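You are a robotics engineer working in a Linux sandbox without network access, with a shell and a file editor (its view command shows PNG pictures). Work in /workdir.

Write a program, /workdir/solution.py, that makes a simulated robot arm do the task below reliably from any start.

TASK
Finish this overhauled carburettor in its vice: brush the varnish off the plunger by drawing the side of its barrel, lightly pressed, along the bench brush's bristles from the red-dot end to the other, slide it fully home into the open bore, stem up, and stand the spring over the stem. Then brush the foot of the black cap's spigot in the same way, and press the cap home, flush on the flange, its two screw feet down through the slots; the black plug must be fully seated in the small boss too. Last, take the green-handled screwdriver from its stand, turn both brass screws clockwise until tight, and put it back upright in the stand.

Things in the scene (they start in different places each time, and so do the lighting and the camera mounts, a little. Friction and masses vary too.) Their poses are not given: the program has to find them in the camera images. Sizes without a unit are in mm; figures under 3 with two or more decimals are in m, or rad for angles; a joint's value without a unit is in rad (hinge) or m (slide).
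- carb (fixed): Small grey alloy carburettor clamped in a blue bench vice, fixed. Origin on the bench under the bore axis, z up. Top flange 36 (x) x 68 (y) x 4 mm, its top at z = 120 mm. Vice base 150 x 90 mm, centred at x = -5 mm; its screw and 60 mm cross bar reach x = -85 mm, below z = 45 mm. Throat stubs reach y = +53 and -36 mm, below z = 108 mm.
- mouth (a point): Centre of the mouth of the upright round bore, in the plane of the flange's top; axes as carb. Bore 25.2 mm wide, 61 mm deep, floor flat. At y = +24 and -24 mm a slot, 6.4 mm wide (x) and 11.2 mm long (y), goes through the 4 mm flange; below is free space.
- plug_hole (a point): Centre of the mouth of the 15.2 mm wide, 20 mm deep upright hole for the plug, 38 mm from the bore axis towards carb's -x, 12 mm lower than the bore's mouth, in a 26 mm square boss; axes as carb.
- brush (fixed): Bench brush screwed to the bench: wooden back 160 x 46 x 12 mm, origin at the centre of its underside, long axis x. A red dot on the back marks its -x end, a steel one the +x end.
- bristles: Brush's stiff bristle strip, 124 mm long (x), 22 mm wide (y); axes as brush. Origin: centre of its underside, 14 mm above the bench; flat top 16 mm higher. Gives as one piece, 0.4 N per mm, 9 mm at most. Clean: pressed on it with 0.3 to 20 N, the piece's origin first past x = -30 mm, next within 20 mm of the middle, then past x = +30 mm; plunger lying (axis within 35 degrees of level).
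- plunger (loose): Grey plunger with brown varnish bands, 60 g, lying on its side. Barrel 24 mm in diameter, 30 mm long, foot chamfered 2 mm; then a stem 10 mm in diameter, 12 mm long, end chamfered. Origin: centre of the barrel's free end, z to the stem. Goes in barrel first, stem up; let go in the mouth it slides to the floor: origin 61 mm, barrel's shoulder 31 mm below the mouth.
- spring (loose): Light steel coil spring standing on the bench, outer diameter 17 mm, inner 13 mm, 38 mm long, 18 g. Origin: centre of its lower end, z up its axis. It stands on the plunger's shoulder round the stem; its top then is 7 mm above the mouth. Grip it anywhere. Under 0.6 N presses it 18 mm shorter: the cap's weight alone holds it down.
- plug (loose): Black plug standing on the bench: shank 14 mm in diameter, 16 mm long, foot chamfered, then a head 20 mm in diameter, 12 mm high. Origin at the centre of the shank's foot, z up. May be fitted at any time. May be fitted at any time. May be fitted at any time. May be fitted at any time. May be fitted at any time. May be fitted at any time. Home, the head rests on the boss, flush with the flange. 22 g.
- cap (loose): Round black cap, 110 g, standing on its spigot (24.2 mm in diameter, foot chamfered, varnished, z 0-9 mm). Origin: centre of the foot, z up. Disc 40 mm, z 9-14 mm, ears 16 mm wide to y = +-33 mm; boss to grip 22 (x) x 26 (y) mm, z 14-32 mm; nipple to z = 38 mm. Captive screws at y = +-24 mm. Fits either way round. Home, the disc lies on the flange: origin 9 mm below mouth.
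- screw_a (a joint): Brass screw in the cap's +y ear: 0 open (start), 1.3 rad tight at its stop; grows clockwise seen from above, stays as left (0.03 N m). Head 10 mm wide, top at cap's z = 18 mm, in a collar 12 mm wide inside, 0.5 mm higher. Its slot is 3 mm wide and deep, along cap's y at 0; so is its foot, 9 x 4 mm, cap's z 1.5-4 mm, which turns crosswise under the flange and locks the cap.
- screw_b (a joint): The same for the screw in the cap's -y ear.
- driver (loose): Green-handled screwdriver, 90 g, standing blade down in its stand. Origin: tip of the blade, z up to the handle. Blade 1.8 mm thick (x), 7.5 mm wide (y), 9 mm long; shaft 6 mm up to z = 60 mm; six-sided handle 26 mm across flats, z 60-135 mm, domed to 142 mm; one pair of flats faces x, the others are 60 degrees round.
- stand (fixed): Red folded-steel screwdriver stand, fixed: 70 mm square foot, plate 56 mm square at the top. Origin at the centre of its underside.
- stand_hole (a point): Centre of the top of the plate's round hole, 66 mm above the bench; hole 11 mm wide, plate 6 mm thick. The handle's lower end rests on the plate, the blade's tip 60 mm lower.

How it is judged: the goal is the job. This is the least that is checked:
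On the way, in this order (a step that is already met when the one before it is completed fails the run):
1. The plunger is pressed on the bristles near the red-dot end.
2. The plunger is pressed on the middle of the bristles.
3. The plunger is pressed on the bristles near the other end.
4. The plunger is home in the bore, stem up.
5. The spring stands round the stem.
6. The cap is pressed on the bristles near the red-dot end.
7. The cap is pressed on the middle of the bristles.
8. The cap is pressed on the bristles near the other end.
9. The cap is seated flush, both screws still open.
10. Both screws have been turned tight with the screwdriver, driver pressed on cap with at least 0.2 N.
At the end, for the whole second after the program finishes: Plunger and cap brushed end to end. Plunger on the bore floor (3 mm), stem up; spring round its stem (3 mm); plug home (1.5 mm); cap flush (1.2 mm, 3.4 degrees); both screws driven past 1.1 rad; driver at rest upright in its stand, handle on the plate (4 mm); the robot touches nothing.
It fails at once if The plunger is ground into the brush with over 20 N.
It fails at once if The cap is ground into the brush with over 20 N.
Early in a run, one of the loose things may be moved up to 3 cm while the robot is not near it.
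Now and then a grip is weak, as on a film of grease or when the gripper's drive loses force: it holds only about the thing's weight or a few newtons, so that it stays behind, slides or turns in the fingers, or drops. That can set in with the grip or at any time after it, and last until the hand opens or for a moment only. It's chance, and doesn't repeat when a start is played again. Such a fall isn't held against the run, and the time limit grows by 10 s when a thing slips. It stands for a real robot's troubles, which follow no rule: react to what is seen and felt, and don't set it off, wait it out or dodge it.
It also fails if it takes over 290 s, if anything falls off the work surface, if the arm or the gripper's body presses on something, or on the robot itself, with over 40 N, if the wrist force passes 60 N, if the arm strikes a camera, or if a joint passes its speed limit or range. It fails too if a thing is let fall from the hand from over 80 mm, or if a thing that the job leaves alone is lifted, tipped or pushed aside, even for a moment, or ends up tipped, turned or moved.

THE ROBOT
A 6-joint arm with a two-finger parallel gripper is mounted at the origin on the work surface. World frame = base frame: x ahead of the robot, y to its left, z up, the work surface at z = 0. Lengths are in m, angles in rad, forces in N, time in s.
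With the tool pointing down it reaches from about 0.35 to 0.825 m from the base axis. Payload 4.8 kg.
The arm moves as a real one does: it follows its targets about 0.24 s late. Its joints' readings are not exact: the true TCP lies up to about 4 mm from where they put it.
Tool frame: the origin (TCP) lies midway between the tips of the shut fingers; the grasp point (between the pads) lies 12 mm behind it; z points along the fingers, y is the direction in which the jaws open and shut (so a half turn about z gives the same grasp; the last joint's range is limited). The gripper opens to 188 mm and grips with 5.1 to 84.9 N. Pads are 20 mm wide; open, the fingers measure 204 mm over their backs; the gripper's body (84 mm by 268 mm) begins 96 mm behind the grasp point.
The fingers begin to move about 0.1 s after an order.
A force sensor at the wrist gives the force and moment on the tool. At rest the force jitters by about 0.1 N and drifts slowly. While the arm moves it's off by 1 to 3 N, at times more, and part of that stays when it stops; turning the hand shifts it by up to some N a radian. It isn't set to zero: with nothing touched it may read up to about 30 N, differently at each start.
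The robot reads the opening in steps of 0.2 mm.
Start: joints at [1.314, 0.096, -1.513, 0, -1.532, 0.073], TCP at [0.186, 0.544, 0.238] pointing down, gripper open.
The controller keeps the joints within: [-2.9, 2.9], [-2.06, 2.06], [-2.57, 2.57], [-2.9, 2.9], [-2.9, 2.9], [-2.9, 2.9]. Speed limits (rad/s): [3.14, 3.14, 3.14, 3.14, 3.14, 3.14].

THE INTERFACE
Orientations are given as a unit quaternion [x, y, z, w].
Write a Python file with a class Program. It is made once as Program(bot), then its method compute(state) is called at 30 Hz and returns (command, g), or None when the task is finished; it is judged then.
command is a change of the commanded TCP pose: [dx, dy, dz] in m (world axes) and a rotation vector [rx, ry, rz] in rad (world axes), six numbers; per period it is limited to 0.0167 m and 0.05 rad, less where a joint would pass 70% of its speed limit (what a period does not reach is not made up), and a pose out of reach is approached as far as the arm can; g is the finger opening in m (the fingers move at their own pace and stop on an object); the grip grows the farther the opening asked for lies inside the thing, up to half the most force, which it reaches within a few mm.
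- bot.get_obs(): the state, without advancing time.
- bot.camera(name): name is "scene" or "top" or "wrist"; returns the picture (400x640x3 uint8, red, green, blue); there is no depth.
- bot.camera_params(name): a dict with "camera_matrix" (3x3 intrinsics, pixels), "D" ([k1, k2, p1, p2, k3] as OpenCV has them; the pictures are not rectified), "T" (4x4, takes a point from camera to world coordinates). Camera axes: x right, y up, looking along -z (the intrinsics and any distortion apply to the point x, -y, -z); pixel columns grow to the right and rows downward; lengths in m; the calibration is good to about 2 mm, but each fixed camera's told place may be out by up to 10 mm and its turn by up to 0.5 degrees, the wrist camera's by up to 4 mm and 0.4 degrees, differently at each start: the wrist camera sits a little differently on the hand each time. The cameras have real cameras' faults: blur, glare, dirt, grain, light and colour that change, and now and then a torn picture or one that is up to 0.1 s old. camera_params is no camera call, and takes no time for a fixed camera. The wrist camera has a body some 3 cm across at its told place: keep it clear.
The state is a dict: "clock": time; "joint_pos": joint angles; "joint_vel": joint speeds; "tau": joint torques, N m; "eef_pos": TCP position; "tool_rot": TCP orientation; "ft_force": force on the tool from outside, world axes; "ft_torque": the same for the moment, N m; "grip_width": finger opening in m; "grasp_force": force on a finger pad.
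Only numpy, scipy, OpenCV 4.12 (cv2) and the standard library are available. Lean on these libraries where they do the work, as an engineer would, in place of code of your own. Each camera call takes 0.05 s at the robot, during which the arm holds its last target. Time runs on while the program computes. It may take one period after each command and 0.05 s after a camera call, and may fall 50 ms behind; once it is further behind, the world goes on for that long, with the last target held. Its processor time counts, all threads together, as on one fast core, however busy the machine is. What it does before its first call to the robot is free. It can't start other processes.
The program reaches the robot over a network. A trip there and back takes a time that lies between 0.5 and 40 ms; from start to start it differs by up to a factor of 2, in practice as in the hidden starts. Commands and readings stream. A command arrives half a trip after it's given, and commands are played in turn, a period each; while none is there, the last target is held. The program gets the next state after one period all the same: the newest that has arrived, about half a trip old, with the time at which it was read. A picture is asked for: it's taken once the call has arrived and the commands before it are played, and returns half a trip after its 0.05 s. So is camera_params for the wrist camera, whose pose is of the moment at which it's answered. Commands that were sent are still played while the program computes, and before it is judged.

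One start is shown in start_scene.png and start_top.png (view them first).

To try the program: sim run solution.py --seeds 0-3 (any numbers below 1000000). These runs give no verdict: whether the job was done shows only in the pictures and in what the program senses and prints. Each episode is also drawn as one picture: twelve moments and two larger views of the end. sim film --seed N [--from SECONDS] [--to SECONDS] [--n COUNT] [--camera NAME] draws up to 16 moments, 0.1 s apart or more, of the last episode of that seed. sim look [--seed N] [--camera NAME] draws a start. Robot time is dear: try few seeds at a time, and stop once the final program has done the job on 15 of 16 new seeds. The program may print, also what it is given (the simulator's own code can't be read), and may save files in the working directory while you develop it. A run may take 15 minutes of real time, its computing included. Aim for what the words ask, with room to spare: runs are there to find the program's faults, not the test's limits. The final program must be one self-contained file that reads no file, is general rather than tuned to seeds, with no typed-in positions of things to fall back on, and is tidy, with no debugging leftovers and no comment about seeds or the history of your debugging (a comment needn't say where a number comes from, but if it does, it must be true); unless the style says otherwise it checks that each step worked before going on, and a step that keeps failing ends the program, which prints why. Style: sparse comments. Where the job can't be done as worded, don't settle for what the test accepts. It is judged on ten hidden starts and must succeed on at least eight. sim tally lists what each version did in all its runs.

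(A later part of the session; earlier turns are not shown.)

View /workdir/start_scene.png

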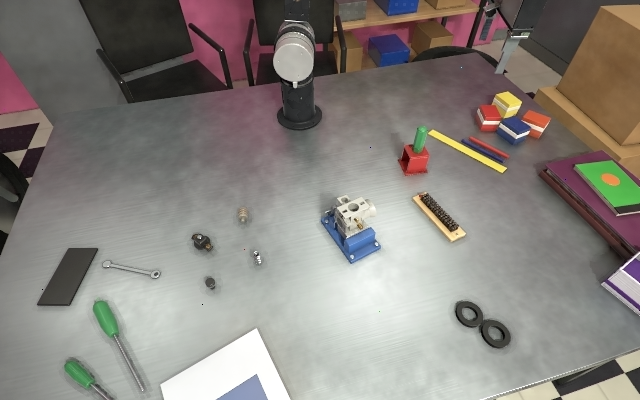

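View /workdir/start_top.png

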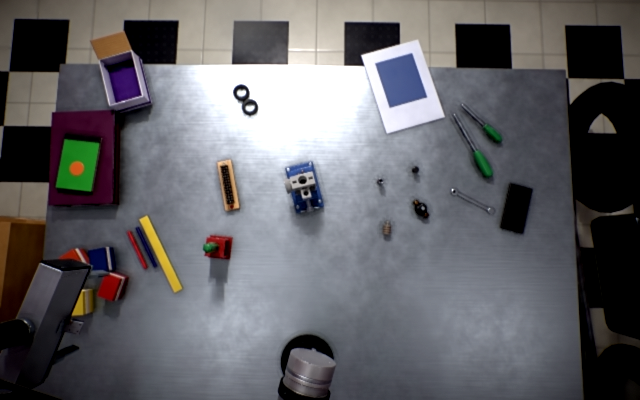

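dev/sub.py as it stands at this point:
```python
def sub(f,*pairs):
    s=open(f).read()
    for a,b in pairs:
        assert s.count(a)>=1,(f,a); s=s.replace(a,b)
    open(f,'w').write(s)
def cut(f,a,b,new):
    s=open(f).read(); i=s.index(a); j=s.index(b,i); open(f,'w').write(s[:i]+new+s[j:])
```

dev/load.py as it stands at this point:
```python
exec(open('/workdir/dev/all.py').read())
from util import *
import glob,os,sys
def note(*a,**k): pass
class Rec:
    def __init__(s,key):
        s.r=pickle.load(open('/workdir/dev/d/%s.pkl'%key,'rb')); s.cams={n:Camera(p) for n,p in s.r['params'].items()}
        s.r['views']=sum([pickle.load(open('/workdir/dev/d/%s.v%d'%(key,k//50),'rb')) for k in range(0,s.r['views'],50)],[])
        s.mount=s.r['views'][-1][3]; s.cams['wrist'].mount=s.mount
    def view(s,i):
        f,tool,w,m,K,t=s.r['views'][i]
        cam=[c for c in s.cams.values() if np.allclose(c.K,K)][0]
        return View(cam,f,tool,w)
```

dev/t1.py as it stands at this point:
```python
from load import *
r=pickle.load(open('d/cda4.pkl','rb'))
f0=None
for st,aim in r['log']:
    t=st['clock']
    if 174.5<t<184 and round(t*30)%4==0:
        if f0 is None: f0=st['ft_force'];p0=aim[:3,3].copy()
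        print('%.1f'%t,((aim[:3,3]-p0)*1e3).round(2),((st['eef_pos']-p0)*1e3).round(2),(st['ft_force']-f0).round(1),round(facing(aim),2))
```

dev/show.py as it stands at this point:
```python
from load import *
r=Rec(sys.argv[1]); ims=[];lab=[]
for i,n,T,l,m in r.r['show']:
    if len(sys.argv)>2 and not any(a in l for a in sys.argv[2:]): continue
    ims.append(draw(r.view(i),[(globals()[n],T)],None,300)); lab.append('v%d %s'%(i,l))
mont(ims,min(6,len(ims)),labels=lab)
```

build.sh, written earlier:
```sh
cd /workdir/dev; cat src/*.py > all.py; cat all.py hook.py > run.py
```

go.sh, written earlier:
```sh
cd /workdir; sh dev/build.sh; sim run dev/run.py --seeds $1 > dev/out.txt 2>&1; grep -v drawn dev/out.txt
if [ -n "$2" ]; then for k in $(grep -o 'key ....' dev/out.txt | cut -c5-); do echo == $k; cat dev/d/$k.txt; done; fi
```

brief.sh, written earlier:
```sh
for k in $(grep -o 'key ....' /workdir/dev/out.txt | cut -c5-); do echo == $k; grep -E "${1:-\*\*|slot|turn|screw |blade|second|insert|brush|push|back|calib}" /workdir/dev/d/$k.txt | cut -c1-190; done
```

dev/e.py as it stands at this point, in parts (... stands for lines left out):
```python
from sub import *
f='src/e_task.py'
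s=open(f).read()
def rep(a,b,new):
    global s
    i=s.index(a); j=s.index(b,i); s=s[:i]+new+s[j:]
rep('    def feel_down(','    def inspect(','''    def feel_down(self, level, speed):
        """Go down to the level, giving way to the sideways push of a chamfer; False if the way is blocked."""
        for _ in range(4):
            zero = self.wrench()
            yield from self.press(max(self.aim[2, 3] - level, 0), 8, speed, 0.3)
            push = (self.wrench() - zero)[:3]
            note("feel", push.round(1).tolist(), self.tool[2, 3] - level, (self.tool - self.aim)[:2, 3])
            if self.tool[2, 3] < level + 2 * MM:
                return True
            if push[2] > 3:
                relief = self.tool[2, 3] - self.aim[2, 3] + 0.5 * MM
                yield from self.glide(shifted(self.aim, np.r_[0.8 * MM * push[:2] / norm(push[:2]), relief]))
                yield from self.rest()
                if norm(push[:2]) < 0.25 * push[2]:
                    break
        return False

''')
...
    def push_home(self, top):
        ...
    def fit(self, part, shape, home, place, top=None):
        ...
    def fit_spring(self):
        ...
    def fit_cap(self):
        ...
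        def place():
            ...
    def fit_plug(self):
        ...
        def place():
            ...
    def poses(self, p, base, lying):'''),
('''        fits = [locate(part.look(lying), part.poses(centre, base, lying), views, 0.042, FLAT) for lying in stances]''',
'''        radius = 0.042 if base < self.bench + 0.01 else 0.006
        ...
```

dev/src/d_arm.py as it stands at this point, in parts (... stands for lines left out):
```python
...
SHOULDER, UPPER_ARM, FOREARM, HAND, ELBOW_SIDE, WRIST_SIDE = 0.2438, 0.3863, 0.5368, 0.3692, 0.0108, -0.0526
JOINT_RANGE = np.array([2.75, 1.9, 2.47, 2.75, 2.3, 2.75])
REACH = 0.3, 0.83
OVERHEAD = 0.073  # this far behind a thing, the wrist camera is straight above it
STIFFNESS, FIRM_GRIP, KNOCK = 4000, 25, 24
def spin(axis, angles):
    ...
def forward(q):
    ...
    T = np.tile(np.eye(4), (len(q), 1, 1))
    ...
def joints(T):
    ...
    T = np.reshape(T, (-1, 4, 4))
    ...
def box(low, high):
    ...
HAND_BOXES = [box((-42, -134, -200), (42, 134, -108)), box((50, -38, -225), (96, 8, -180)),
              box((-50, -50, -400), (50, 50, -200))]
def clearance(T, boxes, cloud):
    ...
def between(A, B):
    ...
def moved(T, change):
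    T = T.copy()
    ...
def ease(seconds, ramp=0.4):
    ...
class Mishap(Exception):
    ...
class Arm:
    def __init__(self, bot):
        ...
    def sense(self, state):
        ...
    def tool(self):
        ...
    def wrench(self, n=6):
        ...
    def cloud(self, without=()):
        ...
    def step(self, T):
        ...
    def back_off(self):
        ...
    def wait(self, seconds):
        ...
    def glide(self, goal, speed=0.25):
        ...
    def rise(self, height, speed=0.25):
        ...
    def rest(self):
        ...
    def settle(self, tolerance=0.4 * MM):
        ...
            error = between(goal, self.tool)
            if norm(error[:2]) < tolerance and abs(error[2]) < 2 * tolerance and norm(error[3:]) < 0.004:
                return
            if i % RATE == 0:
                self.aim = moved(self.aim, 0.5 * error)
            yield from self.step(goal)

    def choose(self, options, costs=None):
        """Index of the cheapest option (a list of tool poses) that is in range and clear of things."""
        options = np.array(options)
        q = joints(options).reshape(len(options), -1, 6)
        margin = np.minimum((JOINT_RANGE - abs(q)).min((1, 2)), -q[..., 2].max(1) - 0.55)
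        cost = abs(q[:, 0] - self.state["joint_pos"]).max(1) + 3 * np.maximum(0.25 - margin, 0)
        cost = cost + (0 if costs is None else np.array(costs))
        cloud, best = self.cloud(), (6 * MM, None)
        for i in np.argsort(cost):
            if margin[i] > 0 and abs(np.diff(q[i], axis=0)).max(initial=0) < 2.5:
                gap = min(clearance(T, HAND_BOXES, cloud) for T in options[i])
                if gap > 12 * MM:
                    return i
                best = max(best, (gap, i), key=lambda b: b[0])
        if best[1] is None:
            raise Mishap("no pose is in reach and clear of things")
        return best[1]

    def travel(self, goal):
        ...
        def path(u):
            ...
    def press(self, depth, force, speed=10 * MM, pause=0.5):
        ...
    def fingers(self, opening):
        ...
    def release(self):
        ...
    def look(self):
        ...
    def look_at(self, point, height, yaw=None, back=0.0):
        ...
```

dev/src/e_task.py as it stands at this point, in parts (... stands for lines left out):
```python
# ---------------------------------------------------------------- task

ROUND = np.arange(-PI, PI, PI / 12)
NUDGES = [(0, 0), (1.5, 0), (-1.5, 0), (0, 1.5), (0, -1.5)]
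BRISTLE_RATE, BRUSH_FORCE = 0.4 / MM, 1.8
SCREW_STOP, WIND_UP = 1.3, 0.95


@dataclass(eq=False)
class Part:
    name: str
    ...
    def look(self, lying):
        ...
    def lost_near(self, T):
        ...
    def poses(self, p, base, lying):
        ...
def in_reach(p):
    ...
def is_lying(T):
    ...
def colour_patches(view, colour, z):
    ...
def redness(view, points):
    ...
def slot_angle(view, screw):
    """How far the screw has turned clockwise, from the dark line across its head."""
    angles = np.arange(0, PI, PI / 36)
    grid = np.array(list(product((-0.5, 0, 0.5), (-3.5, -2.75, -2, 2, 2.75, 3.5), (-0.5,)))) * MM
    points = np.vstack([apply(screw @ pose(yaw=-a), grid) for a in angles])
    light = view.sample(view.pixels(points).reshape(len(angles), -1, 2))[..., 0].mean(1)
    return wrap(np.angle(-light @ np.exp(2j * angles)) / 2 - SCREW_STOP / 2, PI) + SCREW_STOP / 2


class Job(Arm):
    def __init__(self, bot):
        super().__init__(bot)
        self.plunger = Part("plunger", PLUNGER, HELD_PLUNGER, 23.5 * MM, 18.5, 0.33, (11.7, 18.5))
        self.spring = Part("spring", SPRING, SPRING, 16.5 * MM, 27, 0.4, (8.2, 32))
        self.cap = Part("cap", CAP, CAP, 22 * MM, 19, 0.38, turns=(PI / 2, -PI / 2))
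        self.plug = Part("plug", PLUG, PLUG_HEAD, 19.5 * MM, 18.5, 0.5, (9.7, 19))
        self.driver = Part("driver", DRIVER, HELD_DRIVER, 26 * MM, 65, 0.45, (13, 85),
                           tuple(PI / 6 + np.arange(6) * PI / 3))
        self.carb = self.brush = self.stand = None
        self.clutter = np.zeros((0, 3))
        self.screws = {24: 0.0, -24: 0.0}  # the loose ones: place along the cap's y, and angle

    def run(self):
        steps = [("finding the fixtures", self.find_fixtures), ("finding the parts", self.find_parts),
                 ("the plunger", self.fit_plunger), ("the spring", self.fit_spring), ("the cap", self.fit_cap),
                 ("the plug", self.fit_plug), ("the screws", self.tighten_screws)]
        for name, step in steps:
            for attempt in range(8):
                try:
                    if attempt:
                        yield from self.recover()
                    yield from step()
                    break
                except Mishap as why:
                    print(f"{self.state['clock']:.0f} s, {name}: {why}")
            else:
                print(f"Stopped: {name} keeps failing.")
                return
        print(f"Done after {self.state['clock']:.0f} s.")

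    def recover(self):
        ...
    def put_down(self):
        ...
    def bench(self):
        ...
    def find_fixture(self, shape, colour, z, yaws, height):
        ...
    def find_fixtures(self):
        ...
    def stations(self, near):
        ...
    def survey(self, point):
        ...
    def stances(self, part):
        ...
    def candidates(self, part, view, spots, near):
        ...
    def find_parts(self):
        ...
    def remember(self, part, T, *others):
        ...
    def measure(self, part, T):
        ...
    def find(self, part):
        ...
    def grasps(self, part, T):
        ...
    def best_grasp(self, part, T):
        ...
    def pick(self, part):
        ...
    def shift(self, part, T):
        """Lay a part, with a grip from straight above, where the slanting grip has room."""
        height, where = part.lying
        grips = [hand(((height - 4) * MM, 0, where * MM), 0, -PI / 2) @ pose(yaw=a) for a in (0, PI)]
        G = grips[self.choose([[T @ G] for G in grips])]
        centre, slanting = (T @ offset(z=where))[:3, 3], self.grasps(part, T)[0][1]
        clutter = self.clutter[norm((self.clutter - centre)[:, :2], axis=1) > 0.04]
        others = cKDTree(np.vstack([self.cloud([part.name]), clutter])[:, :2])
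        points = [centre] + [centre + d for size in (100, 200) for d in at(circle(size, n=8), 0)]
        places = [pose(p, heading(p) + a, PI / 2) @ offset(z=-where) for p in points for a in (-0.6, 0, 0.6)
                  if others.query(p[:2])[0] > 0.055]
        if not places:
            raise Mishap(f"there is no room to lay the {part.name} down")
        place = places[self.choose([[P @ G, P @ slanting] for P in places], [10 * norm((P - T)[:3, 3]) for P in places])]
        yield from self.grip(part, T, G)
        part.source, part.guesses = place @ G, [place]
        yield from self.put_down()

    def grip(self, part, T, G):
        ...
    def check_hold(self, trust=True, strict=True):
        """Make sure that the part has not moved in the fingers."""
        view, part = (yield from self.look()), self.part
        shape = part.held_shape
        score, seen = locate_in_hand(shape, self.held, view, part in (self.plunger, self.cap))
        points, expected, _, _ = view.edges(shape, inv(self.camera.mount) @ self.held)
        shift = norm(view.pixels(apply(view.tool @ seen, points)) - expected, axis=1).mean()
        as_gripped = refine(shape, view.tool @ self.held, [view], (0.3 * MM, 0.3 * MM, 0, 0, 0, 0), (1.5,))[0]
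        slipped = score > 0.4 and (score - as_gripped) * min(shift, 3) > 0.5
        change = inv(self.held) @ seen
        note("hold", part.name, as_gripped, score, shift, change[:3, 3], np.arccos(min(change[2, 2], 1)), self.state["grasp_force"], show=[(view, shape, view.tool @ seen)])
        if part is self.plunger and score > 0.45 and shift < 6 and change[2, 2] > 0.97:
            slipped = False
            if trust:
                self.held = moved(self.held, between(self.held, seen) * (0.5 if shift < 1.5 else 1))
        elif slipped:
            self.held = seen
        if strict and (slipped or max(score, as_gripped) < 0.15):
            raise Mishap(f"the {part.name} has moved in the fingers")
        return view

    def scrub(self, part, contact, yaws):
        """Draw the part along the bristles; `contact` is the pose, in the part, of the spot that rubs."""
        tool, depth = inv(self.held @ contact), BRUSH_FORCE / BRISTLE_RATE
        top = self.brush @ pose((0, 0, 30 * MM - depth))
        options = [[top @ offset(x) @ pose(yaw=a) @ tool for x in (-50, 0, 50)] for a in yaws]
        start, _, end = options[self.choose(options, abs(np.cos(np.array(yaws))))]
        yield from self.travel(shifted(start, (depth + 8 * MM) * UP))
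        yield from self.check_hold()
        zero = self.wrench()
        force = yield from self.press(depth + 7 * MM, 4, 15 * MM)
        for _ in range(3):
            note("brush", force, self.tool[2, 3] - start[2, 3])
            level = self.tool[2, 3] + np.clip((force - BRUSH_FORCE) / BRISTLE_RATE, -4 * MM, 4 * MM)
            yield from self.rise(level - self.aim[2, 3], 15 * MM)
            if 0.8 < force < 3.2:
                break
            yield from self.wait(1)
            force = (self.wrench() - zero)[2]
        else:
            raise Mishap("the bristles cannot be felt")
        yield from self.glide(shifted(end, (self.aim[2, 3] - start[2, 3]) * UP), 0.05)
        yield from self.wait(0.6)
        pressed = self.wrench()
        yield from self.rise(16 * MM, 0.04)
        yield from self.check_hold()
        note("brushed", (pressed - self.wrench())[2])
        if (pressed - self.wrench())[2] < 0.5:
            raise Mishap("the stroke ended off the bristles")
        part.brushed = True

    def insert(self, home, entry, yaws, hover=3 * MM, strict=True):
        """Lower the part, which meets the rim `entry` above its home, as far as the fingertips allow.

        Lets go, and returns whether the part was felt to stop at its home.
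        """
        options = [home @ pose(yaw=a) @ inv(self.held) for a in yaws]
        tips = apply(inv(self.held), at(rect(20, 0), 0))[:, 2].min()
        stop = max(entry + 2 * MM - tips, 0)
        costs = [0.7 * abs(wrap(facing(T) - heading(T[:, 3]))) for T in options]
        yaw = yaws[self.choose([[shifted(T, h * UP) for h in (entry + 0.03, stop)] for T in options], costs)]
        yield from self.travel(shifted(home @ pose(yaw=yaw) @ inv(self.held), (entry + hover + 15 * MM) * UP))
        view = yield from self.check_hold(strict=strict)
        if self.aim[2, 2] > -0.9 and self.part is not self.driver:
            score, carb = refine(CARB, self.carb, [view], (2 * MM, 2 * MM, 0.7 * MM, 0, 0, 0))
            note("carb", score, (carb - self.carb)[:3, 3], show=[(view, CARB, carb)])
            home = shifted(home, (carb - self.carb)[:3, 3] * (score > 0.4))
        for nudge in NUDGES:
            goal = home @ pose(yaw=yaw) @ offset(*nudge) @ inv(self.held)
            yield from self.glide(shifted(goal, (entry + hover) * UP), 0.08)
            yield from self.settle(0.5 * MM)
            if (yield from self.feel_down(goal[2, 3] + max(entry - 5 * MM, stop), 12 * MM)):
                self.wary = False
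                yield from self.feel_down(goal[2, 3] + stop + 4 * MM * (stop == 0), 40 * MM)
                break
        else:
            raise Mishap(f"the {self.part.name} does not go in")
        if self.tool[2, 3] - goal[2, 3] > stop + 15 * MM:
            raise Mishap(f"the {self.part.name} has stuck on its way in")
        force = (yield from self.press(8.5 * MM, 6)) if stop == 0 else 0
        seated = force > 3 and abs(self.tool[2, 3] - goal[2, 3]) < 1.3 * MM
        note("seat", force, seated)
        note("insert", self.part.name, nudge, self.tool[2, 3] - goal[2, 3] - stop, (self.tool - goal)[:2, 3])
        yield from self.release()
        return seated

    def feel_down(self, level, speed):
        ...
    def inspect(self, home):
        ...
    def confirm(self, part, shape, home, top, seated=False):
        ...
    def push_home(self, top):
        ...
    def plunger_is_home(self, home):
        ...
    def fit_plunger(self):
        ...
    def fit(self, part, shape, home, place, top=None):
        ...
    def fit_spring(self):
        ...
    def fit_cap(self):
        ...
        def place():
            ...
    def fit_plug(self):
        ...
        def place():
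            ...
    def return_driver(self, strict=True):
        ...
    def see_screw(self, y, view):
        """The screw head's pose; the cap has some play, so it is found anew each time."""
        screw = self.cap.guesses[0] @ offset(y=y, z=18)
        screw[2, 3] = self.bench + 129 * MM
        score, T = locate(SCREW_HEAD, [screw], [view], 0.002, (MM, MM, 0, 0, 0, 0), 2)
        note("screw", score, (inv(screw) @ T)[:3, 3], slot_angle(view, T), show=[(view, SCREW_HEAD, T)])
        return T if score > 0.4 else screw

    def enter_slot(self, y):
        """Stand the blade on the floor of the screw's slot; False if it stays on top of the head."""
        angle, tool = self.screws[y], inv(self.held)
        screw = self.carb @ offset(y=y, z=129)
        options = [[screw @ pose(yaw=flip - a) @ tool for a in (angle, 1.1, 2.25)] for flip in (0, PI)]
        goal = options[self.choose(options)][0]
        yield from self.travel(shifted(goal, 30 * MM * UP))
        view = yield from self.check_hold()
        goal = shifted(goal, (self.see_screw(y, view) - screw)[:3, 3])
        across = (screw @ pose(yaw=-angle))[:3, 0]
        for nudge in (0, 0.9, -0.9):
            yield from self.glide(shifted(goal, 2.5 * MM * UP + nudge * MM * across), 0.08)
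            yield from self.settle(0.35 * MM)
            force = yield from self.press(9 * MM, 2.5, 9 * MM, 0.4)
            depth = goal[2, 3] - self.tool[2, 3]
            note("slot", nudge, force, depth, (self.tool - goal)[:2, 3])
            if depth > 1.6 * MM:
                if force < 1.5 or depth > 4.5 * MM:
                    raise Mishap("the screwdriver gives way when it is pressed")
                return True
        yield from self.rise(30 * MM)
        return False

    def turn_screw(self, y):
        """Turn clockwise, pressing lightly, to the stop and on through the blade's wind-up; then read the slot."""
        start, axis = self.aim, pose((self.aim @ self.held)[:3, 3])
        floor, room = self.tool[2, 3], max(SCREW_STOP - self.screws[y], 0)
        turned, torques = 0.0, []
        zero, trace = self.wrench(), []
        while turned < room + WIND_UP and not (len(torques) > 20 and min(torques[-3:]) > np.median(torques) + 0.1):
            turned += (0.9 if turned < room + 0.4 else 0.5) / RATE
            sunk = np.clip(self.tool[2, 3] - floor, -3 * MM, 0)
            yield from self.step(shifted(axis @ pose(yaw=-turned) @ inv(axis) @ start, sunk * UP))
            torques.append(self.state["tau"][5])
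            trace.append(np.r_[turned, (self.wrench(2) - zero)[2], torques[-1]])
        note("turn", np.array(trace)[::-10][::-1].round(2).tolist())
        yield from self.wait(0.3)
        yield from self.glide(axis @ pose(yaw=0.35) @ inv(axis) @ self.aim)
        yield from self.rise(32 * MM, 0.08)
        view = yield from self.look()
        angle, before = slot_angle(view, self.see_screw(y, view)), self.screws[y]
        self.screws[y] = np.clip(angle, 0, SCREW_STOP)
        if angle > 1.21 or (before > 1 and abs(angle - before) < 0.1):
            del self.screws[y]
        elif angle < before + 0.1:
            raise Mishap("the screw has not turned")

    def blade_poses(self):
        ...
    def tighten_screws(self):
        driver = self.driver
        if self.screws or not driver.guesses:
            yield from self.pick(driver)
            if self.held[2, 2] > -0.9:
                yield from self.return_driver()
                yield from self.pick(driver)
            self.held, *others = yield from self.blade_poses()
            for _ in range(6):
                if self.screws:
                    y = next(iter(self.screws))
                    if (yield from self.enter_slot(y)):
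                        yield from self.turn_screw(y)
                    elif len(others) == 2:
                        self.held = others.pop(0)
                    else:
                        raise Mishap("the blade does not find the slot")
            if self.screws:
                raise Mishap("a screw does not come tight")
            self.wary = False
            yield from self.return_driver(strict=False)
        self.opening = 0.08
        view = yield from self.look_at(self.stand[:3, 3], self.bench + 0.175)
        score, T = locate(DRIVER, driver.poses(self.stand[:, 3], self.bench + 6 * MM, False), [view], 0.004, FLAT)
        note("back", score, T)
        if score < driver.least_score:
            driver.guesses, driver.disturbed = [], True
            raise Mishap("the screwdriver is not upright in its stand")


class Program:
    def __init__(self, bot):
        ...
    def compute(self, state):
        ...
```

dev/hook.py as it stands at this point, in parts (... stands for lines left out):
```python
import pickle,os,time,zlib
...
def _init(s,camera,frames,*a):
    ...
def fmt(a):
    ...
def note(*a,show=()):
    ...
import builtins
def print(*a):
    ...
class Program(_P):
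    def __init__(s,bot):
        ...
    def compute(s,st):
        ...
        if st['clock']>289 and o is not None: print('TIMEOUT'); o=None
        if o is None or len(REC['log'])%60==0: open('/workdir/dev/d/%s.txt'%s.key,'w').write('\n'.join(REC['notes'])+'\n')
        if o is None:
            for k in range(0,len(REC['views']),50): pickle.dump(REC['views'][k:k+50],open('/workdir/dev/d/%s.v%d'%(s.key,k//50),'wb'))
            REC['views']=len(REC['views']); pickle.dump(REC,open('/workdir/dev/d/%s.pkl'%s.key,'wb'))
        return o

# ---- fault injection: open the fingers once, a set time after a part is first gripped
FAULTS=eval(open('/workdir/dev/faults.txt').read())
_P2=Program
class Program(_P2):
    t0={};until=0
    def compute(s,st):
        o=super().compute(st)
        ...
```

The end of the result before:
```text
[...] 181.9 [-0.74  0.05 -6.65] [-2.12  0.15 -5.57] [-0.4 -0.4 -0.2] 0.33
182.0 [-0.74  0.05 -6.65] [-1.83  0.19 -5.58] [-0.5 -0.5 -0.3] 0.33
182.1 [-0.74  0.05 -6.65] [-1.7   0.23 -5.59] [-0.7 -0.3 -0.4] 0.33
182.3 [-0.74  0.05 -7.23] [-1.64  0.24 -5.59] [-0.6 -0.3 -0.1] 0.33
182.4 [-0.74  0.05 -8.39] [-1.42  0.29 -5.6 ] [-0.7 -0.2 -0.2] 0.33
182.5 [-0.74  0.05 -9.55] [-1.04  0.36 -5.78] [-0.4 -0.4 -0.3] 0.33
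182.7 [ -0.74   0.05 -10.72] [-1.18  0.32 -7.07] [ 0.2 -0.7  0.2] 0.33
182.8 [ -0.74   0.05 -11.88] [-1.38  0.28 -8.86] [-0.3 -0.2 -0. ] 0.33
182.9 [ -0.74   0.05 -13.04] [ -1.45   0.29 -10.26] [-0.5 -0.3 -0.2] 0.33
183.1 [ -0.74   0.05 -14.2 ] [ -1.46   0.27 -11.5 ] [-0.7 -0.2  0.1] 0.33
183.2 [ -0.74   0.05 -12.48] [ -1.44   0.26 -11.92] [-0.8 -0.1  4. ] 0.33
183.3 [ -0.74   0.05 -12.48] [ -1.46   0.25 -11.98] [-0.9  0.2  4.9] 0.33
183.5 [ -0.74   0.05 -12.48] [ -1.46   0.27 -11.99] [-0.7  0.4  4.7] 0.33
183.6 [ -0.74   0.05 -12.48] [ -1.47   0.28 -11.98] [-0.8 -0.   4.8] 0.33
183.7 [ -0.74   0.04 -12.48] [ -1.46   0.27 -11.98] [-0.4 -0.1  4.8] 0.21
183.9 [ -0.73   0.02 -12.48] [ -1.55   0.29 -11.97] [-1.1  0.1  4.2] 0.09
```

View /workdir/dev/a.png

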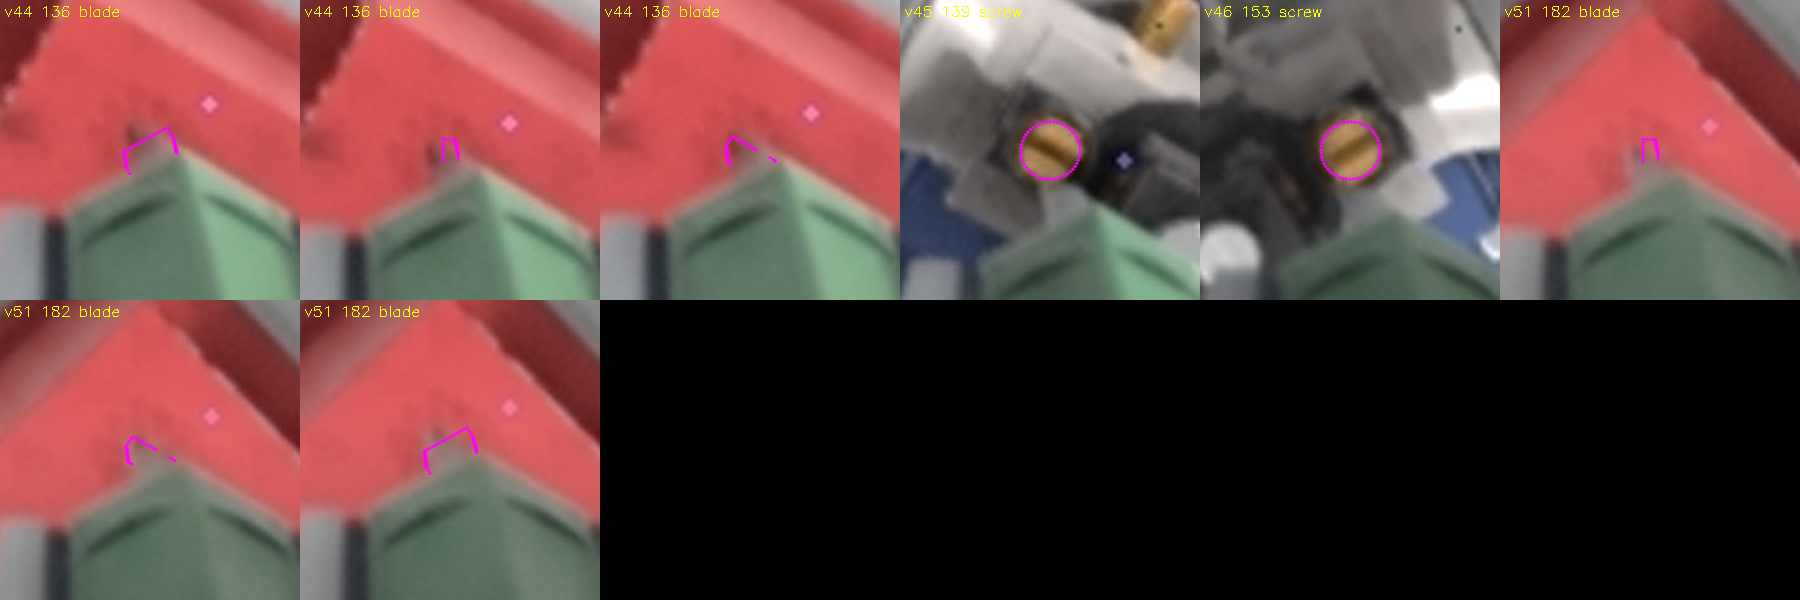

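```bash
cd /workdir/dev && cat > e.py <<'E'
from sub import *
f='src/e_task.py'
sub('src/d_arm.py',('''    def choose(self''','''    def come_down(self, goal, tolerance):
        """Short moves stick in the joints, so always arrive from well above."""
        if self.aim[2, 3] < goal[2, 3] + 10 * MM:
            yield from self.glide(shifted(goal, 14 * MM * UP), 0.08)
            yield from self.wait(0.2)
        yield from self.glide(goal, 0.08)
        yield from self.settle(tolerance)

    def choose(self'''))
sub(f,('''            yield from self.glide(shifted(goal, (entry + hover) * UP), 0.08)
            yield from self.settle(0.5 * MM)
''','''            yield from self.come_down(shifted(goal, (entry + hover) * UP), 0.5 * MM)
'''),
('''                relief = self.tool[2, 3] - self.aim[2, 3] + 0.5 * MM
                yield from self.glide(shifted(self.aim, np.r_[0.8 * MM * push[:2] / norm(push[:2]), relief]))
                yield from self.rest()
                if norm(push[:2]) < 0.25 * push[2]:
                    break
''','''                if norm(push[:2]) < 0.25 * push[2]:
                    break
                aside = np.r_[0.8 * MM * push[:2] / norm(push[:2]), self.tool[2, 3] - self.aim[2, 3] + 3 * MM]
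                yield from self.come_down(shifted(self.aim, aside), 0.5 * MM)
'''),
('''        for _ in range(4):
            zero = self.wrench()
            yield from self.press(max''','''        for _ in range(3):
            zero = self.wrench()
            yield from self.press(max'''),
('''min(shift, 3) > 0.5
''','''min(shift, 3) > 0.5 and shift > 3.3 * (part is self.driver)
'''),
('''BRISTLE_RATE, BRUSH_FORCE =''','''PECKS = [0, -0.9, 0.9, -1.8, 1.8]
BRISTLE_RATE, BRUSH_FORCE ='''),
('''        self.clutter = np.zeros((0, 3))
''','''        self.clutter, self.peck = np.zeros((0, 3)), 0
'''),
('''            self.held, *others = yield from self.blade_poses()
''','''            self.held, *others = yield from self.blade_poses()
            self.peck = 0
'''))
cut(f,'        goal = shifted(goal, (self.see_screw','    def turn_screw','''        gripped = view.tool @ self.held
        seen = refine(HELD_DRIVER, gripped, [view], (0.5 * MM, 0.5 * MM, 0, 0, 0, 0))[1]
        goal = shifted(goal, (self.see_screw(y, view) - screw - 0.6 * (seen - gripped))[:3, 3])
        across = (screw @ pose(yaw=-angle))[:3, 0]
        across *= np.sign(across @ (goal[:3, 0] + 0.1 * goal[:3, 1]))
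        note("lateral", (seen - gripped)[:3, 3] @ goal[:3, :3], (across @ goal[:3, :3]).round(2).tolist())
        for peck in sorted(PECKS, key=lambda p: abs(p - self.peck)):
            yield from self.come_down(shifted(goal, 2.5 * MM * UP + peck * MM * across), 0.35 * MM)
            force = yield from self.press(9 * MM, 2.5, 9 * MM, 0.4)
            if force < 1.5:  # it may have caught on the slot's edge and then slid in
                force += yield from self.press(5 * MM, 2.5, 9 * MM, 0.4)
            depth = goal[2, 3] - self.tool[2, 3]
            note("slot", peck, force, depth, (self.tool - goal)[:3, 3] @ across * 1e3)
            if force < 1.5 or depth > 4.5 * MM:
                raise Mishap("the screwdriver gives way when it is pressed")
            if depth > 1.6 * MM:
                self.peck = peck
                return True
        yield from self.rise(30 * MM)
        return False

''')
E
python3 e.py; sh go.sh 10,12,13,14; sh brief.sh 'lateral|slot|screw |blade|\*\*'
```

```text
seed 10: ran (173.25 s, 5.71 s of it while the program computed)
  peaks (forces smoothed over 0.04 s; joint_speed as a share of its limit): {'wrist_N': 11.16, 'joint_speed': 0.53}
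  printed:
    key 72b9
    Done after 172 s.
seed 12: ran (176.28 s, 5.47 s of it while the program computed)
  peaks (forces smoothed over 0.04 s; joint_speed as a share of its limit): {'wrist_N': 12.0, 'joint_speed': 0.54}
  printed:
    key 3e87
    Done after 175 s.
seed 13: ran (163.72 s, 5.48 s of it while the program computed)
  peaks (forces smoothed over 0.04 s; joint_speed as a share of its limit): {'wrist_N': 11.3, 'joint_speed': 0.47}
  printed:
    key cda4
    Done after 162 s.
seed 14: ran (196.12 s, 7.12 s of it while the program computed)
  peaks (forces smoothed over 0.04 s; joint_speed as a share of its limit): {'wrist_N': 10.28, 'joint_speed': 0.5}
  printed:
    key 31cc
    27 s, the plunger: the grip on the plunger has slackened
    Done after 195 s.
4 run
== 72b9
135.6 v43 blade [0.715 0.433 0.182]
139.0 v44 screw 0.933 [-0.17  0.7  -0.  ] -0.017
139.0 v44 lateral [ 0.81 -0.24  0.  ] [0.87 0.5 0]
144.0 v44 slot 0 6.11 0.00279 -0.127
149.2 v45 screw 0.925 [-1.16  0.13 -0.  ] 1.23
152.6 v46 screw 0.945 [-1.5  -0.09  0.  ] 0.000108
152.6 v46 lateral [ 0.83 -0.25  0.  ] [0.87 0.5 0]
155.3 v46 slot 0 6.11 0.00284 -0.00311
160.6 v47 screw 0.918 [-0.75 -0.27 -0.  ] 1.27
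** Done after 172 s.
== 3e87
130.6 v41 blade [0.432 0.236 0.549]
133.6 v42 screw 0.959 [-0.26  0.71  0.  ] 0.0333
133.6 v42 lateral [0.78 0.08 0.  ] [0.87 0.5 0]
137.0 v42 slot 0 6.11 0.00308 -0.0701
142.2 v43 screw 0.96 [-1.02 -0.16  0.  ] 1.2
144.8 v44 screw 0.935 [-1.01 -0.01  0.  ] 1.27
144.8 v44 lateral [1.05 0.09 0.  ] [0.87 0.5 0]
147.8 v44 slot 0 6.19 0.00303 -0.0127
151.7 v45 screw 0.947 [-1.14 -0.48  0.  ] 1.11
155.1 v46 screw 0.913 [-1.03 -0.61  0.  ] 0.0361
155.1 v46 lateral [0.65 0.1  0.  ] [0.87 0.5 0]
158.6 v46 slot 0 9.1 0.00331 0.555
163.8 v47 screw 0.936 [-0.96 -0.8   0.  ] 1.33
** Done after 175 s.
== cda4
125.9 v41 blade [0.496 0.46 0.275]
129.0 v42 screw 0.959 [ 0.28 -0.21  0.  ] -0.0357
129.0 v42 lateral [ 1.16 -0.2   0.  ] [0.87 0.5 0]
131.5 v42 slot 0 4.88 0.00025 0.268
134.8 v42 slot -0.9 5.98 0.0029 -0.66
140.0 v43 screw 0.914 [-0.42 -0.6   0.  ] 1.29
143.3 v44 screw 0.944 [-0.92 -0.6   0.  ] 0.0257
143.3 v44 lateral [ 1.23 -0.16  0.  ] [0.87 0.5 0]
146.1 v44 slot -0.9 6.21 0.00296 -0.676
151.3 v45 screw 0.923 [-1.29 -0.76  0.  ] 1.36
** Done after 162 s.
== 31cc
** 27 s, the plunger: the grip on the plunger has slackened
149.1 v51 blade [0.262 0.401 0.62]
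152.4 v52 screw 0.919 [ 0.09 -0.25  0.  ] 0.0153
152.4 v52 lateral [0.23 0.05 0.  ] [0 1 0]
155.2 v52 slot 0 5.83 0.00286 0.106
160.5 v53 screw 0.932 [0.48 0.   0.  ] 1.17
163.0 v54 screw 0.934 [ 0.18 -0.1   0.  ] 1.3
163.0 v54 lateral [0.3  0.18 0.  ] [0 1 0]
165.8 v54 slot 0 5.93 0.00286 0.203
169.8 v55 screw 0.913 [0.07 0.18 0.  ] 1.22
173.2 v56 screw 0.953 [-1.1   0.05  0.  ] 0.0273
173.2 v56 lateral [-0.19  0.27  0.  ] [0 1 0]
178.3 v56 slot 0 6.59 0.00283 0.26
183.6 v57 screw 0.93 [-0.77  0.78  0.  ] 1.33
** Done after 195 s.
```

```bash
cd /workdir/dev && sed -i 's/- 0.6 \* (seen - gripped)/- 0.75 * (seen - gripped)/' src/e_task.py && cat > t1.py <<'E'
from load import *
ims=[];lab=[]
for k in ('3e87','31cc'):
  r=Rec(k)
  S=[(i,T) for i,n,T,l,m in r.r['show'] if n=='SCREW_HEAD']
  A,B=S[1][1],S[-1][1]
  for i,_ in S[1:]:
    v=r.view(i)
    sc,T=locate(SCREW_HEAD,[A],[v],0.003,(MM,MM,0,0,0,0),2)
    g=np.mgrid[-8:8:300j,-8:8:300j]; P=np.c_[g[1].ravel(),-g[0].ravel(),np.zeros(90000)]*MM
    im=v.sample(v.pixels(apply(T,P)).reshape(300,300,2),v.rgb); im=np.clip(im*230/im.max(),0,255).astype(np.uint8)
    for a,c in ((1.3,(0,255,0)),(1.1,(255,0,0))):
        d=np.array([np.sin(a),-np.cos(a)])
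        for s in(1,-1): cv2.line(im,tuple((150+s*100*d).astype(int).tolist()),tuple((150+s*150*d).astype(int).tolist()),c,1)
    ims.append(im);lab.append('v%d %.2f %.2f'%(i,sc,slot_angle(v,T)))
mont(ims,5,labels=lab)
E
python3 t1.py; grep turn d/3e87.txt d/31cc.txt
```

View /workdir/dev/a.png

```text
d/3e87.txt:140.0 v42 turn [[0.3 0.14 0.16] [0.6 -0.14 0.18] [0.9 0.43 0.2] [1.2 0.63 0.2] [1.5 0.24 0.2] [1.76 0.04 0.18] [1.93 0.69 0.2] [2.09 0.28 0.21] [2.26 0.44 0.24]]
d/3e87.txt:149.5 v44 turn [[0.3 0.15 0.16] [0.56 0.58 0.17] [0.73 0.47 0.19] [0.89 0.46 0.21] [1.06 -0.03 0.23]]
d/3e87.txt:161.6 v46 turn [[0.3 0.37 0.16] [0.6 0.33 0.19] [0.9 0.51 0.2] [1.2 0.02 0.2] [1.5 0.69 0.2] [1.76 0.34 0.19] [1.93 0.63 0.2] [2.09 0.21 0.22] [2.26 -0.35 0.23]]
d/31cc.txt:158.2 v52 turn [[0.3 0.03 0.15] [0.6 1.35 0.16] [0.9 0.09 0.2] [1.2 0.95 0.2] [1.5 0.46 0.21] [1.76 0.22 0.19] [1.93 0.15 0.19] [2.09 0.46 0.21] [2.26 0.39 0.22]]
d/31cc.txt:167.5 v54 turn [[0.03 -0.02 -0.15] [0.33 -0.1 0.15] [0.59 1.3 0.16] [0.76 0.21 0.17] [0.92 -0.04 0.2] [1.09 0.92 0.22]]
d/31cc.txt:181.3 v56 turn [[0.3 -0.26 0.15] [0.6 0.21 0.16] [0.9 0.07 0.19] [1.2 -0.27 0.19] [1.5 -0.06 0.19] [1.76 -0.18 0.19] [1.93 -0.03 0.19] [2.09 -0.26 0.19] [2.26 0.16 0.22]]
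```

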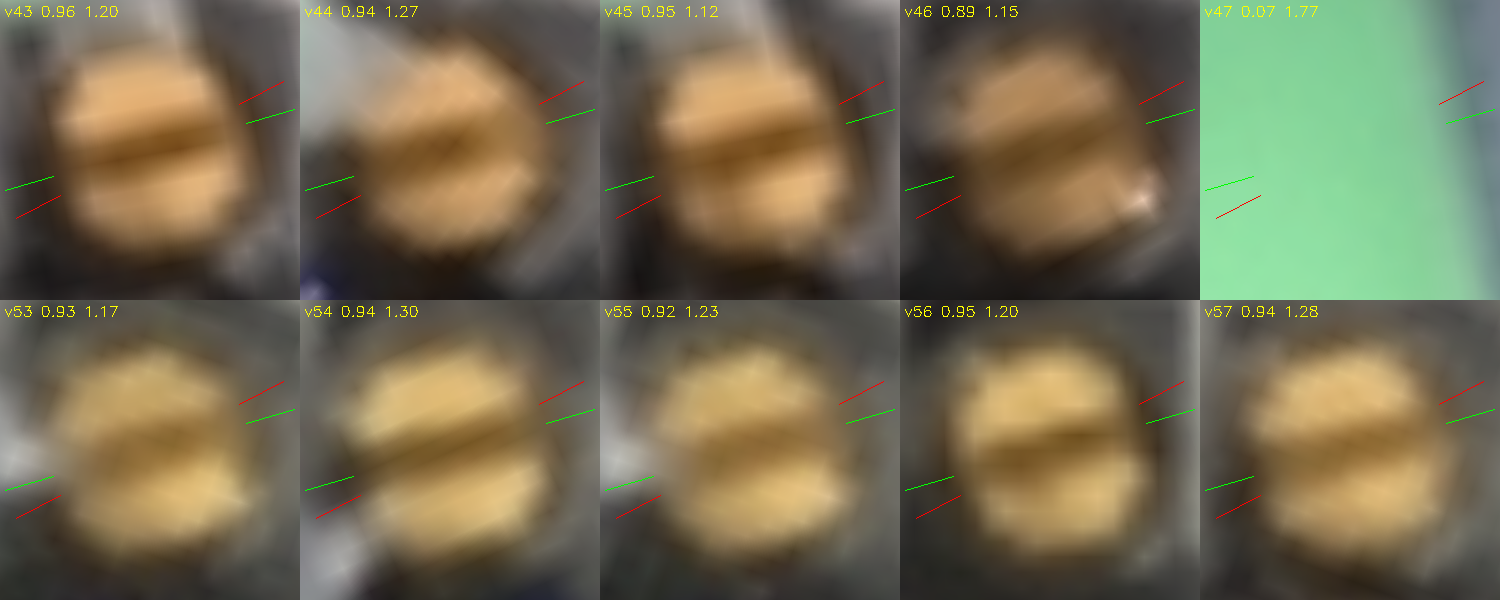

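```bash
cd /workdir/dev && cat > t1.py <<'E'
from load import *
def new(view,screw,w=2.4,L=3.5):
    angles=np.arange(-0.6,2.0,0.02)
    grid=np.array(list(product((-w,0,w),np.linspace(-L,L,9),(-0.3,))))*MM
    points=np.vstack([apply(screw@pose(yaw=-a),grid) for a in angles])
    light=view.sample(view.pixels(points).reshape(len(angles),-1,2))[...,0].reshape(len(angles),3,9).mean(2)
    return angles[np.argmax(light@[1,-2,1])]
def ten(view,screw,R=3.6):
    g=np.arange(-5,5.01,0.4); x,y=np.meshgrid(g,g)
    P=at(np.c_[x.ravel(),y.ravel()],-0.3)
    im=view.sample(view.pixels(apply(screw,P)).reshape(len(g),len(g),2))[...,0]
    gy,gx=np.gradient(im); m=np.hypot(x,y)<R
    return wrap(-np.angle(((gx+1j*gy)[m]**2).sum())/2-.65,PI)+.65
out=[]
for k in ('3e87','31cc','cda4','72b9','c00a','27b1','c071','cf83'):
  r=Rec(k)
  for i,n,T,l,m in r.r['show']:
    if n=='SCREW_HEAD':
      v=r.view(i); out.append([slot_angle(v,T),new(v,T),ten(v,T,2.5),ten(v,T,3),ten(v,T,3.5)])
o=np.array(out); 
for s in (o[:,0]<.6,o[:,0]>.6): print(s.sum(),o[s].mean(0),o[s].std(0),o[s].min(0),o[s].max(0))
E
python3 t1.py
```

```text
16 [0.012 0.019 0.008 0.01  0.013] [0.045 0.038 0.031 0.032 0.03 ] [-0.051 -0.04  -0.047 -0.041 -0.032] [0.11  0.08  0.07  0.081 0.078]
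20 [1.289 1.312 1.326 1.329 1.332] [0.079 0.041 0.093 0.084 0.074] [1.114 1.22  1.174 1.2   1.225] [1.443 1.38  1.582 1.591 1.585]
```

```bash
cd /workdir/dev && cat > e.py <<'E'
from sub import *
f='src/e_task.py'
cut(f,'    angles = np.arange(0, PI, PI / 36)','class Job','''    angles = np.arange(-0.6, 2.0, 0.02)
    strips = np.array(list(product((-2.4, 0, 2.4), np.linspace(-3.5, 3.5, 9), (-0.3,)))) * MM
    points = np.vstack([apply(screw @ pose(yaw=-a), strips) for a in angles])
    light = view.sample(view.pixels(points).reshape(len(angles), -1, 2))[..., 0]
    return angles[np.argmax(light.reshape(len(angles), 3, -1).mean(2) @ [1, -2, 1])]


''')
sub(f,('angle > 1.21 or (before > 1 and','angle > 1.21 or (angle > 1.12 and'))
s=open('hook.py').read()
s=s[:s.index('# ---- fault injection')]+'''# ---- fault injection: topple a part once
FAULTS=eval(open('/workdir/dev/faults.txt').read())
_pick=Job.pick
def pick(s,part):
    yield from _pick(s,part)
    key='%04x'%(zlib.crc32(REC['params']['top']['T'].tobytes())&0xffff)
    if part.name in FAULTS.get(key,[]):
        FAULTS[key].remove(part.name)
        p=s.cap.source[:3,3] if part is s.driver else s.aim[:3,3]
        T=hand((p[0],p[1],0.07 if part is s.driver else .04),heading(p),-0.8)
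        yield from s.travel(T)
        yield from s.rest()
        print('INJECT',part.name,s.state['clock'])
        s.opening=0.08
        yield from s.wait(2)
Job.pick=pick
'''
open('hook.py','w').write(s)
E
python3 e.py; echo "{'c00a':['spring'],'27b1':['plug'],'cda4':['driver']}" > faults.txt; sh go.sh 9,11,13,15
```

```text
seed 9: ran (91.2 s, 5.38 s of it while the program computed)
  peaks (forces smoothed over 0.04 s; joint_speed as a share of its limit): {'wrist_N': 12.63, 'joint_speed': 0.52}
  printed:
    key c00a
    INJECT spring 59.5083
    60 s, the spring: the grip on the spring has slackened
    69 s, the spring: no pose is in reach and clear of things
    72 s, the spring: no pose is in reach and clear of things
    76 s, the spring: no pose is in reach and clear of things
    79 s, the spring: no pose is in reach and clear of things
    83 s, the spring: no pose is in reach and clear of things
    86 s, the spring: no pose is in reach and clear of things
    90 s, the spring: no pose is in reach and clear of things
    Stopped: the spring keeps failing.
seed 11: ran (139.37 s, 6.5 s of it while the program computed)
  peaks (forces smoothed over 0.04 s; joint_speed as a share of its limit): {'wrist_N': 10.1, 'joint_speed': 0.54}
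  printed:
    key 27b1
    INJECT plug 107.4083
    108 s, the plug: the grip on the plug has slackened
    116 s, the plug: no pose is in reach and clear of things
    120 s, the plug: no pose is in reach and clear of things
    124 s, the plug: no pose is in reach and clear of things
    127 s, the plug: no pose is in reach and clear of things
    131 s, the plug: no pose is in reach and clear of things
    134 s, the plug: no pose is in reach and clear of things
    138 s, the plug: no pose is in reach and clear of things
    Stopped: the plug keeps failing.
seed 13: ran (171.24 s, 8.0 s of it while the program computed)
  peaks (forces smoothed over 0.04 s; joint_speed as a share of its limit): {'wrist_N': 11.18, 'joint_speed': 0.46}
  printed:
    key cda4
    INJECT driver 129.0583
    129 s, the screws: the grip on the driver has slackened
    149 s, the screws: no pose is in reach and clear of things
    152 s, the screws: no pose is in reach and clear of things
    156 s, the screws: no pose is in reach and clear of things
    159 s, the screws: no pose is in reach and clear of things
    163 s, the screws: no pose is in reach and clear of things
    166 s, the screws: no pose is in reach and clear of things
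    170 s, the screws: no pose is in reach and clear of things
    Stopped: the screws keeps failing.
seed 15: ran (166.68 s, 5.81 s of it while the program computed)
  peaks (forces smoothed over 0.04 s; joint_speed as a share of its limit): {'wrist_N': 10.58, 'joint_speed': 0.54}
  printed:
    key 2449
    Done after 165 s.
4 run
```

```bash
cd /workdir/dev && for k in c00a 27b1 cda4; do grep -A9 INJECT d/$k.txt | cut -c1-260; done; python3 show.py cda4 "149 second" ; cp a.png a1.png;  python3 show.py c00a "69 second"; cp a.png a2.png; python3 show.py 27b1 "116 second"; python3 -c "
import cv2,numpy as np
cv2.imwrite('a.png',np.hstack([cv2.resize(cv2.imread(f),(600,300)) for f in ('a1.png','a2.png','a.png')]))"
```

View /workdir/dev/a.png

```text
** INJECT spring 59.5083
** 60 s, the spring: the grip on the spring has slackened
67.0 v21 first spring [[0.479 <[ 583.35 -308.65    1.72] y0.088 z1.00>] [0.69 <[ 576.34 -304.99    9.92] y-0.576 z0.00>]]
68.5 v22 second spring 0.639 <[ 579.75 -307.41    9.92] y-0.568 z0.00>
** 69 s, the spring: no pose is in reach and clear of things
70.4 v23 first spring [[0.533 <[ 583.52 -308.63    1.72] y0.045 z1.00>] [0.652 <[ 575.36 -304.41    9.92] y-0.576 z0.00>]]
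72.0 v24 second spring 0.574 <[ 576.38 -305.16    9.92] y-0.570 z0.00>
** 72 s, the spring: no pose is in reach and clear of things
73.9 v25 first spring [[0.488 <[ 582.08 -307.8     1.72] y-0.013 z1.00>] [0.641 <[ 574.18 -303.61    9.92] y-0.581 z0.00>]]
75.5 v26 second spring 0.611 <[ 577.57 -305.89    9.92] y-0.573 z0.00>
** INJECT plug 107.4083
** 108 s, the plug: the grip on the plug has slackened
114.9 v35 first plug [[0.561 <[ 575.19 -218.22    2.04] y-0.021 z1.00>] [0.685 <[ 595.99 -226.46   11.74] y-3.492 z0.00>]]
116.3 v36 second plug 0.659 <[ 595.89 -226.39   11.74] y-3.498 z0.00>
** 116 s, the plug: no pose is in reach and clear of things
118.6 v37 first plug [[0.425 <[ 590.27 -222.45    2.04] y0.069 z1.00>] [0.68 <[ 595.87 -225.93   11.74] y-3.496 z0.00>]]
120.2 v38 second plug 0.636 <[ 595.81 -225.97   11.74] y-3.499 z0.00>
** 120 s, the plug: no pose is in reach and clear of things
122.1 v39 first plug [[0.47 <[ 588.67 -226.52    2.04] y0.020 z1.00>] [0.648 <[ 595.82 -226.28   11.74] y-3.509 z0.00>]]
123.7 v40 second plug 0.618 <[ 595.75 -226.15   11.74] y-3.505 z0.00>
** INJECT driver 129.0583
** 129 s, the screws: the grip on the driver has slackened
133.9 v41 hold driver 0.0311 0.0304 0.155 [0.   0.   0.17] 1.36e-06 0
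136.0 v41 feel [0.3 -0.1 0.2] 0.000285 [ 0.2  -0.16]
137.6 v41 feel [-0.1 0.1 -0.2] 0.00123 [ 0.2  -0.18]
139.0 v41 seat 0.142 False
139.0 v41 insert driver (0, 0) -0.0045 [ 0.23 -0.15]
141.6 v42 first driver [[0.0859 <[398.51 287.72   7.84] y0.504 z1.00>]]
144.3 v43 survey driver [[0.522 <[ 638.01 -176.26   14.84] y-3.336 z0.00>] [0.34 <[ 554.68 -162.77    1.84] y0.906 z1.00>] [0.38 <[ 448.77 -133.97   14.84] y-0.246 z0.00>] [0.313 <[ 635.4  -182.43   14.84] y-3.341 z0.00>] [0.19 <[ 527.49 -155.55    1.84] y0.00
146.8 v44 first driver [[0.44 <[ 549.87 -157.56    1.84] y0.224 z1.00>] [0.516 <[ 638.76 -178.26   14.84] y-3.354 z0.00>]]
Traceback (most recent call last):
  File "/workdir/dev/show.py", line 6, in <module>
    mont(ims,min(6,len(ims)),labels=lab)
    ~~~~^^^^^^^^^^^^^^^^^^^^^^^^^^^^^^^^
  File "/workdir/dev/mont.py", line 6, in mont
    while len(ims)%cols: ims.append(np.zeros_like(ims[0]))
          ~~~~~~~~^~~~~
ZeroDivisionError: integer modulo by zero
Traceback (most recent call last):
  File "/workdir/dev/show.py", line 6, in <module>
    mont(ims,min(6,len(ims)),labels=lab)
    ~~~~^^^^^^^^^^^^^^^^^^^^^^^^^^^^^^^^
  File "/workdir/dev/mont.py", line 6, in mont
    while len(ims)%cols: ims.append(np.zeros_like(ims[0]))
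          ~~~~~~~~^~~~~
ZeroDivisionError: integer modulo by zero
```

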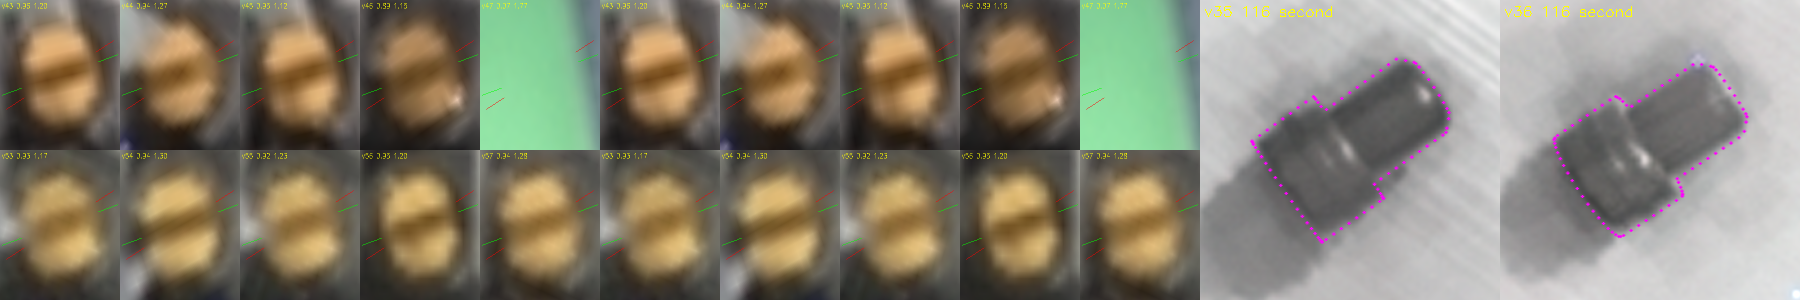

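```bash
cd /workdir/dev && cat > e.py <<'E'
from sub import *
f='src/e_task.py'
cut(f,'        G = grips[self.choose([[T @ G] for G in grips])]','        yield from self.grip(part, T, G)\n        part.source','''        centre, slanting = (T @ offset(z=where))[:3, 3], self.grasps(part, T)[0][1]
        body = part.shape.cloud()
        clutter = self.clutter[cKDTree(apply(T, body)[:, :2]).query(self.clutter[:, :2])[0] > 0.025]
        others = cKDTree(np.vstack([self.cloud([part.name]), clutter])[:, :2])
        points = [centre] + [centre + d for size in (100, 200, 300, 400) for d in at(circle(size, n=12), 0)]
        places = [pose(p, heading(p) + a, PI / 2) @ offset(z=-where) for p in points for a in (-0.6, 0, 0.6) if in_reach(p)]
        options = [(G, P) for P in places if others.query(apply(P, body)[:, :2])[0].min() > 0.035 for G in grips]
        if not options:
            raise Mishap(f"there is no room to lay the {part.name} down")
        G, place = options[self.choose([[T @ G, P @ G, P @ slanting] for G, P in options],
                                       [10 * norm((P - T)[:3, 3]) for _, P in options], sweep=2 * PI)]
''')
sub('src/d_arm.py',('def choose(self, options, costs=None):','def choose(self, options, costs=None, sweep=2.5):'),('max(initial=0) < 2.5','max(initial=0) < sweep'))
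sub(f,('f"Stopped: {name} keeps failing."','f"Stopped, as this step keeps failing: {name}."'))
sub('hook.py',('''        s.opening=0.08
        yield from s.wait(2)
''','''        s.opening=0.08; s.wary=False
        yield from s.wait(1)
        yield from s.rise(0.07)
        s.opening=0
        yield from s.wait(2)
'''))
E
python3 e.py; sh build.sh; cat > t1.py <<'E'
from load import *
import re
for k,name,T in (('c00a','spring',pose((.5775,-.306,.0099),-.573,PI/2)),('27b1','plug',pose((.596,-.226,.0117),-3.5,PI/2)),('cda4','driver',pose((.638,-.178,.0148),-3.35,PI/2))):
    r=Rec(k)
    class B:
        def get_obs(s): return r.r['log'][-1][0]
        def camera_params(s,n): return r.r['params'][n]
    j=Job(B()); j.carb=[T for i,n,T,l,m in r.r['show'] if n=='CARB'][0]
    j.obstacles['vice']=apply(j.carb,VICE.cloud()); p=getattr(j,name)
    j.clutter=r.view(9).spots()[:24]
    def grip(part,T,G): yield 1
    j.grip=grip; j.put_down=lambda: iter(())
    t=time.time(); list(j.shift(p,T)); print(p.guesses[0][:3,3],yaw_of(p.guesses[0]),time.time()-t, j.best_grasp(p,p.guesses[0]) is not None)
E
python3 t1.py
```

```text
[ 0.529 -0.302  0.01 ] 0.11128921532025249 0.013411521911621094 True
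[ 0.567 -0.204  0.012] -0.9625670669431463 0.015178918838500977 True
[ 0.53  -0.135  0.015] -0.9378586860246174 0.020415067672729492 True
```

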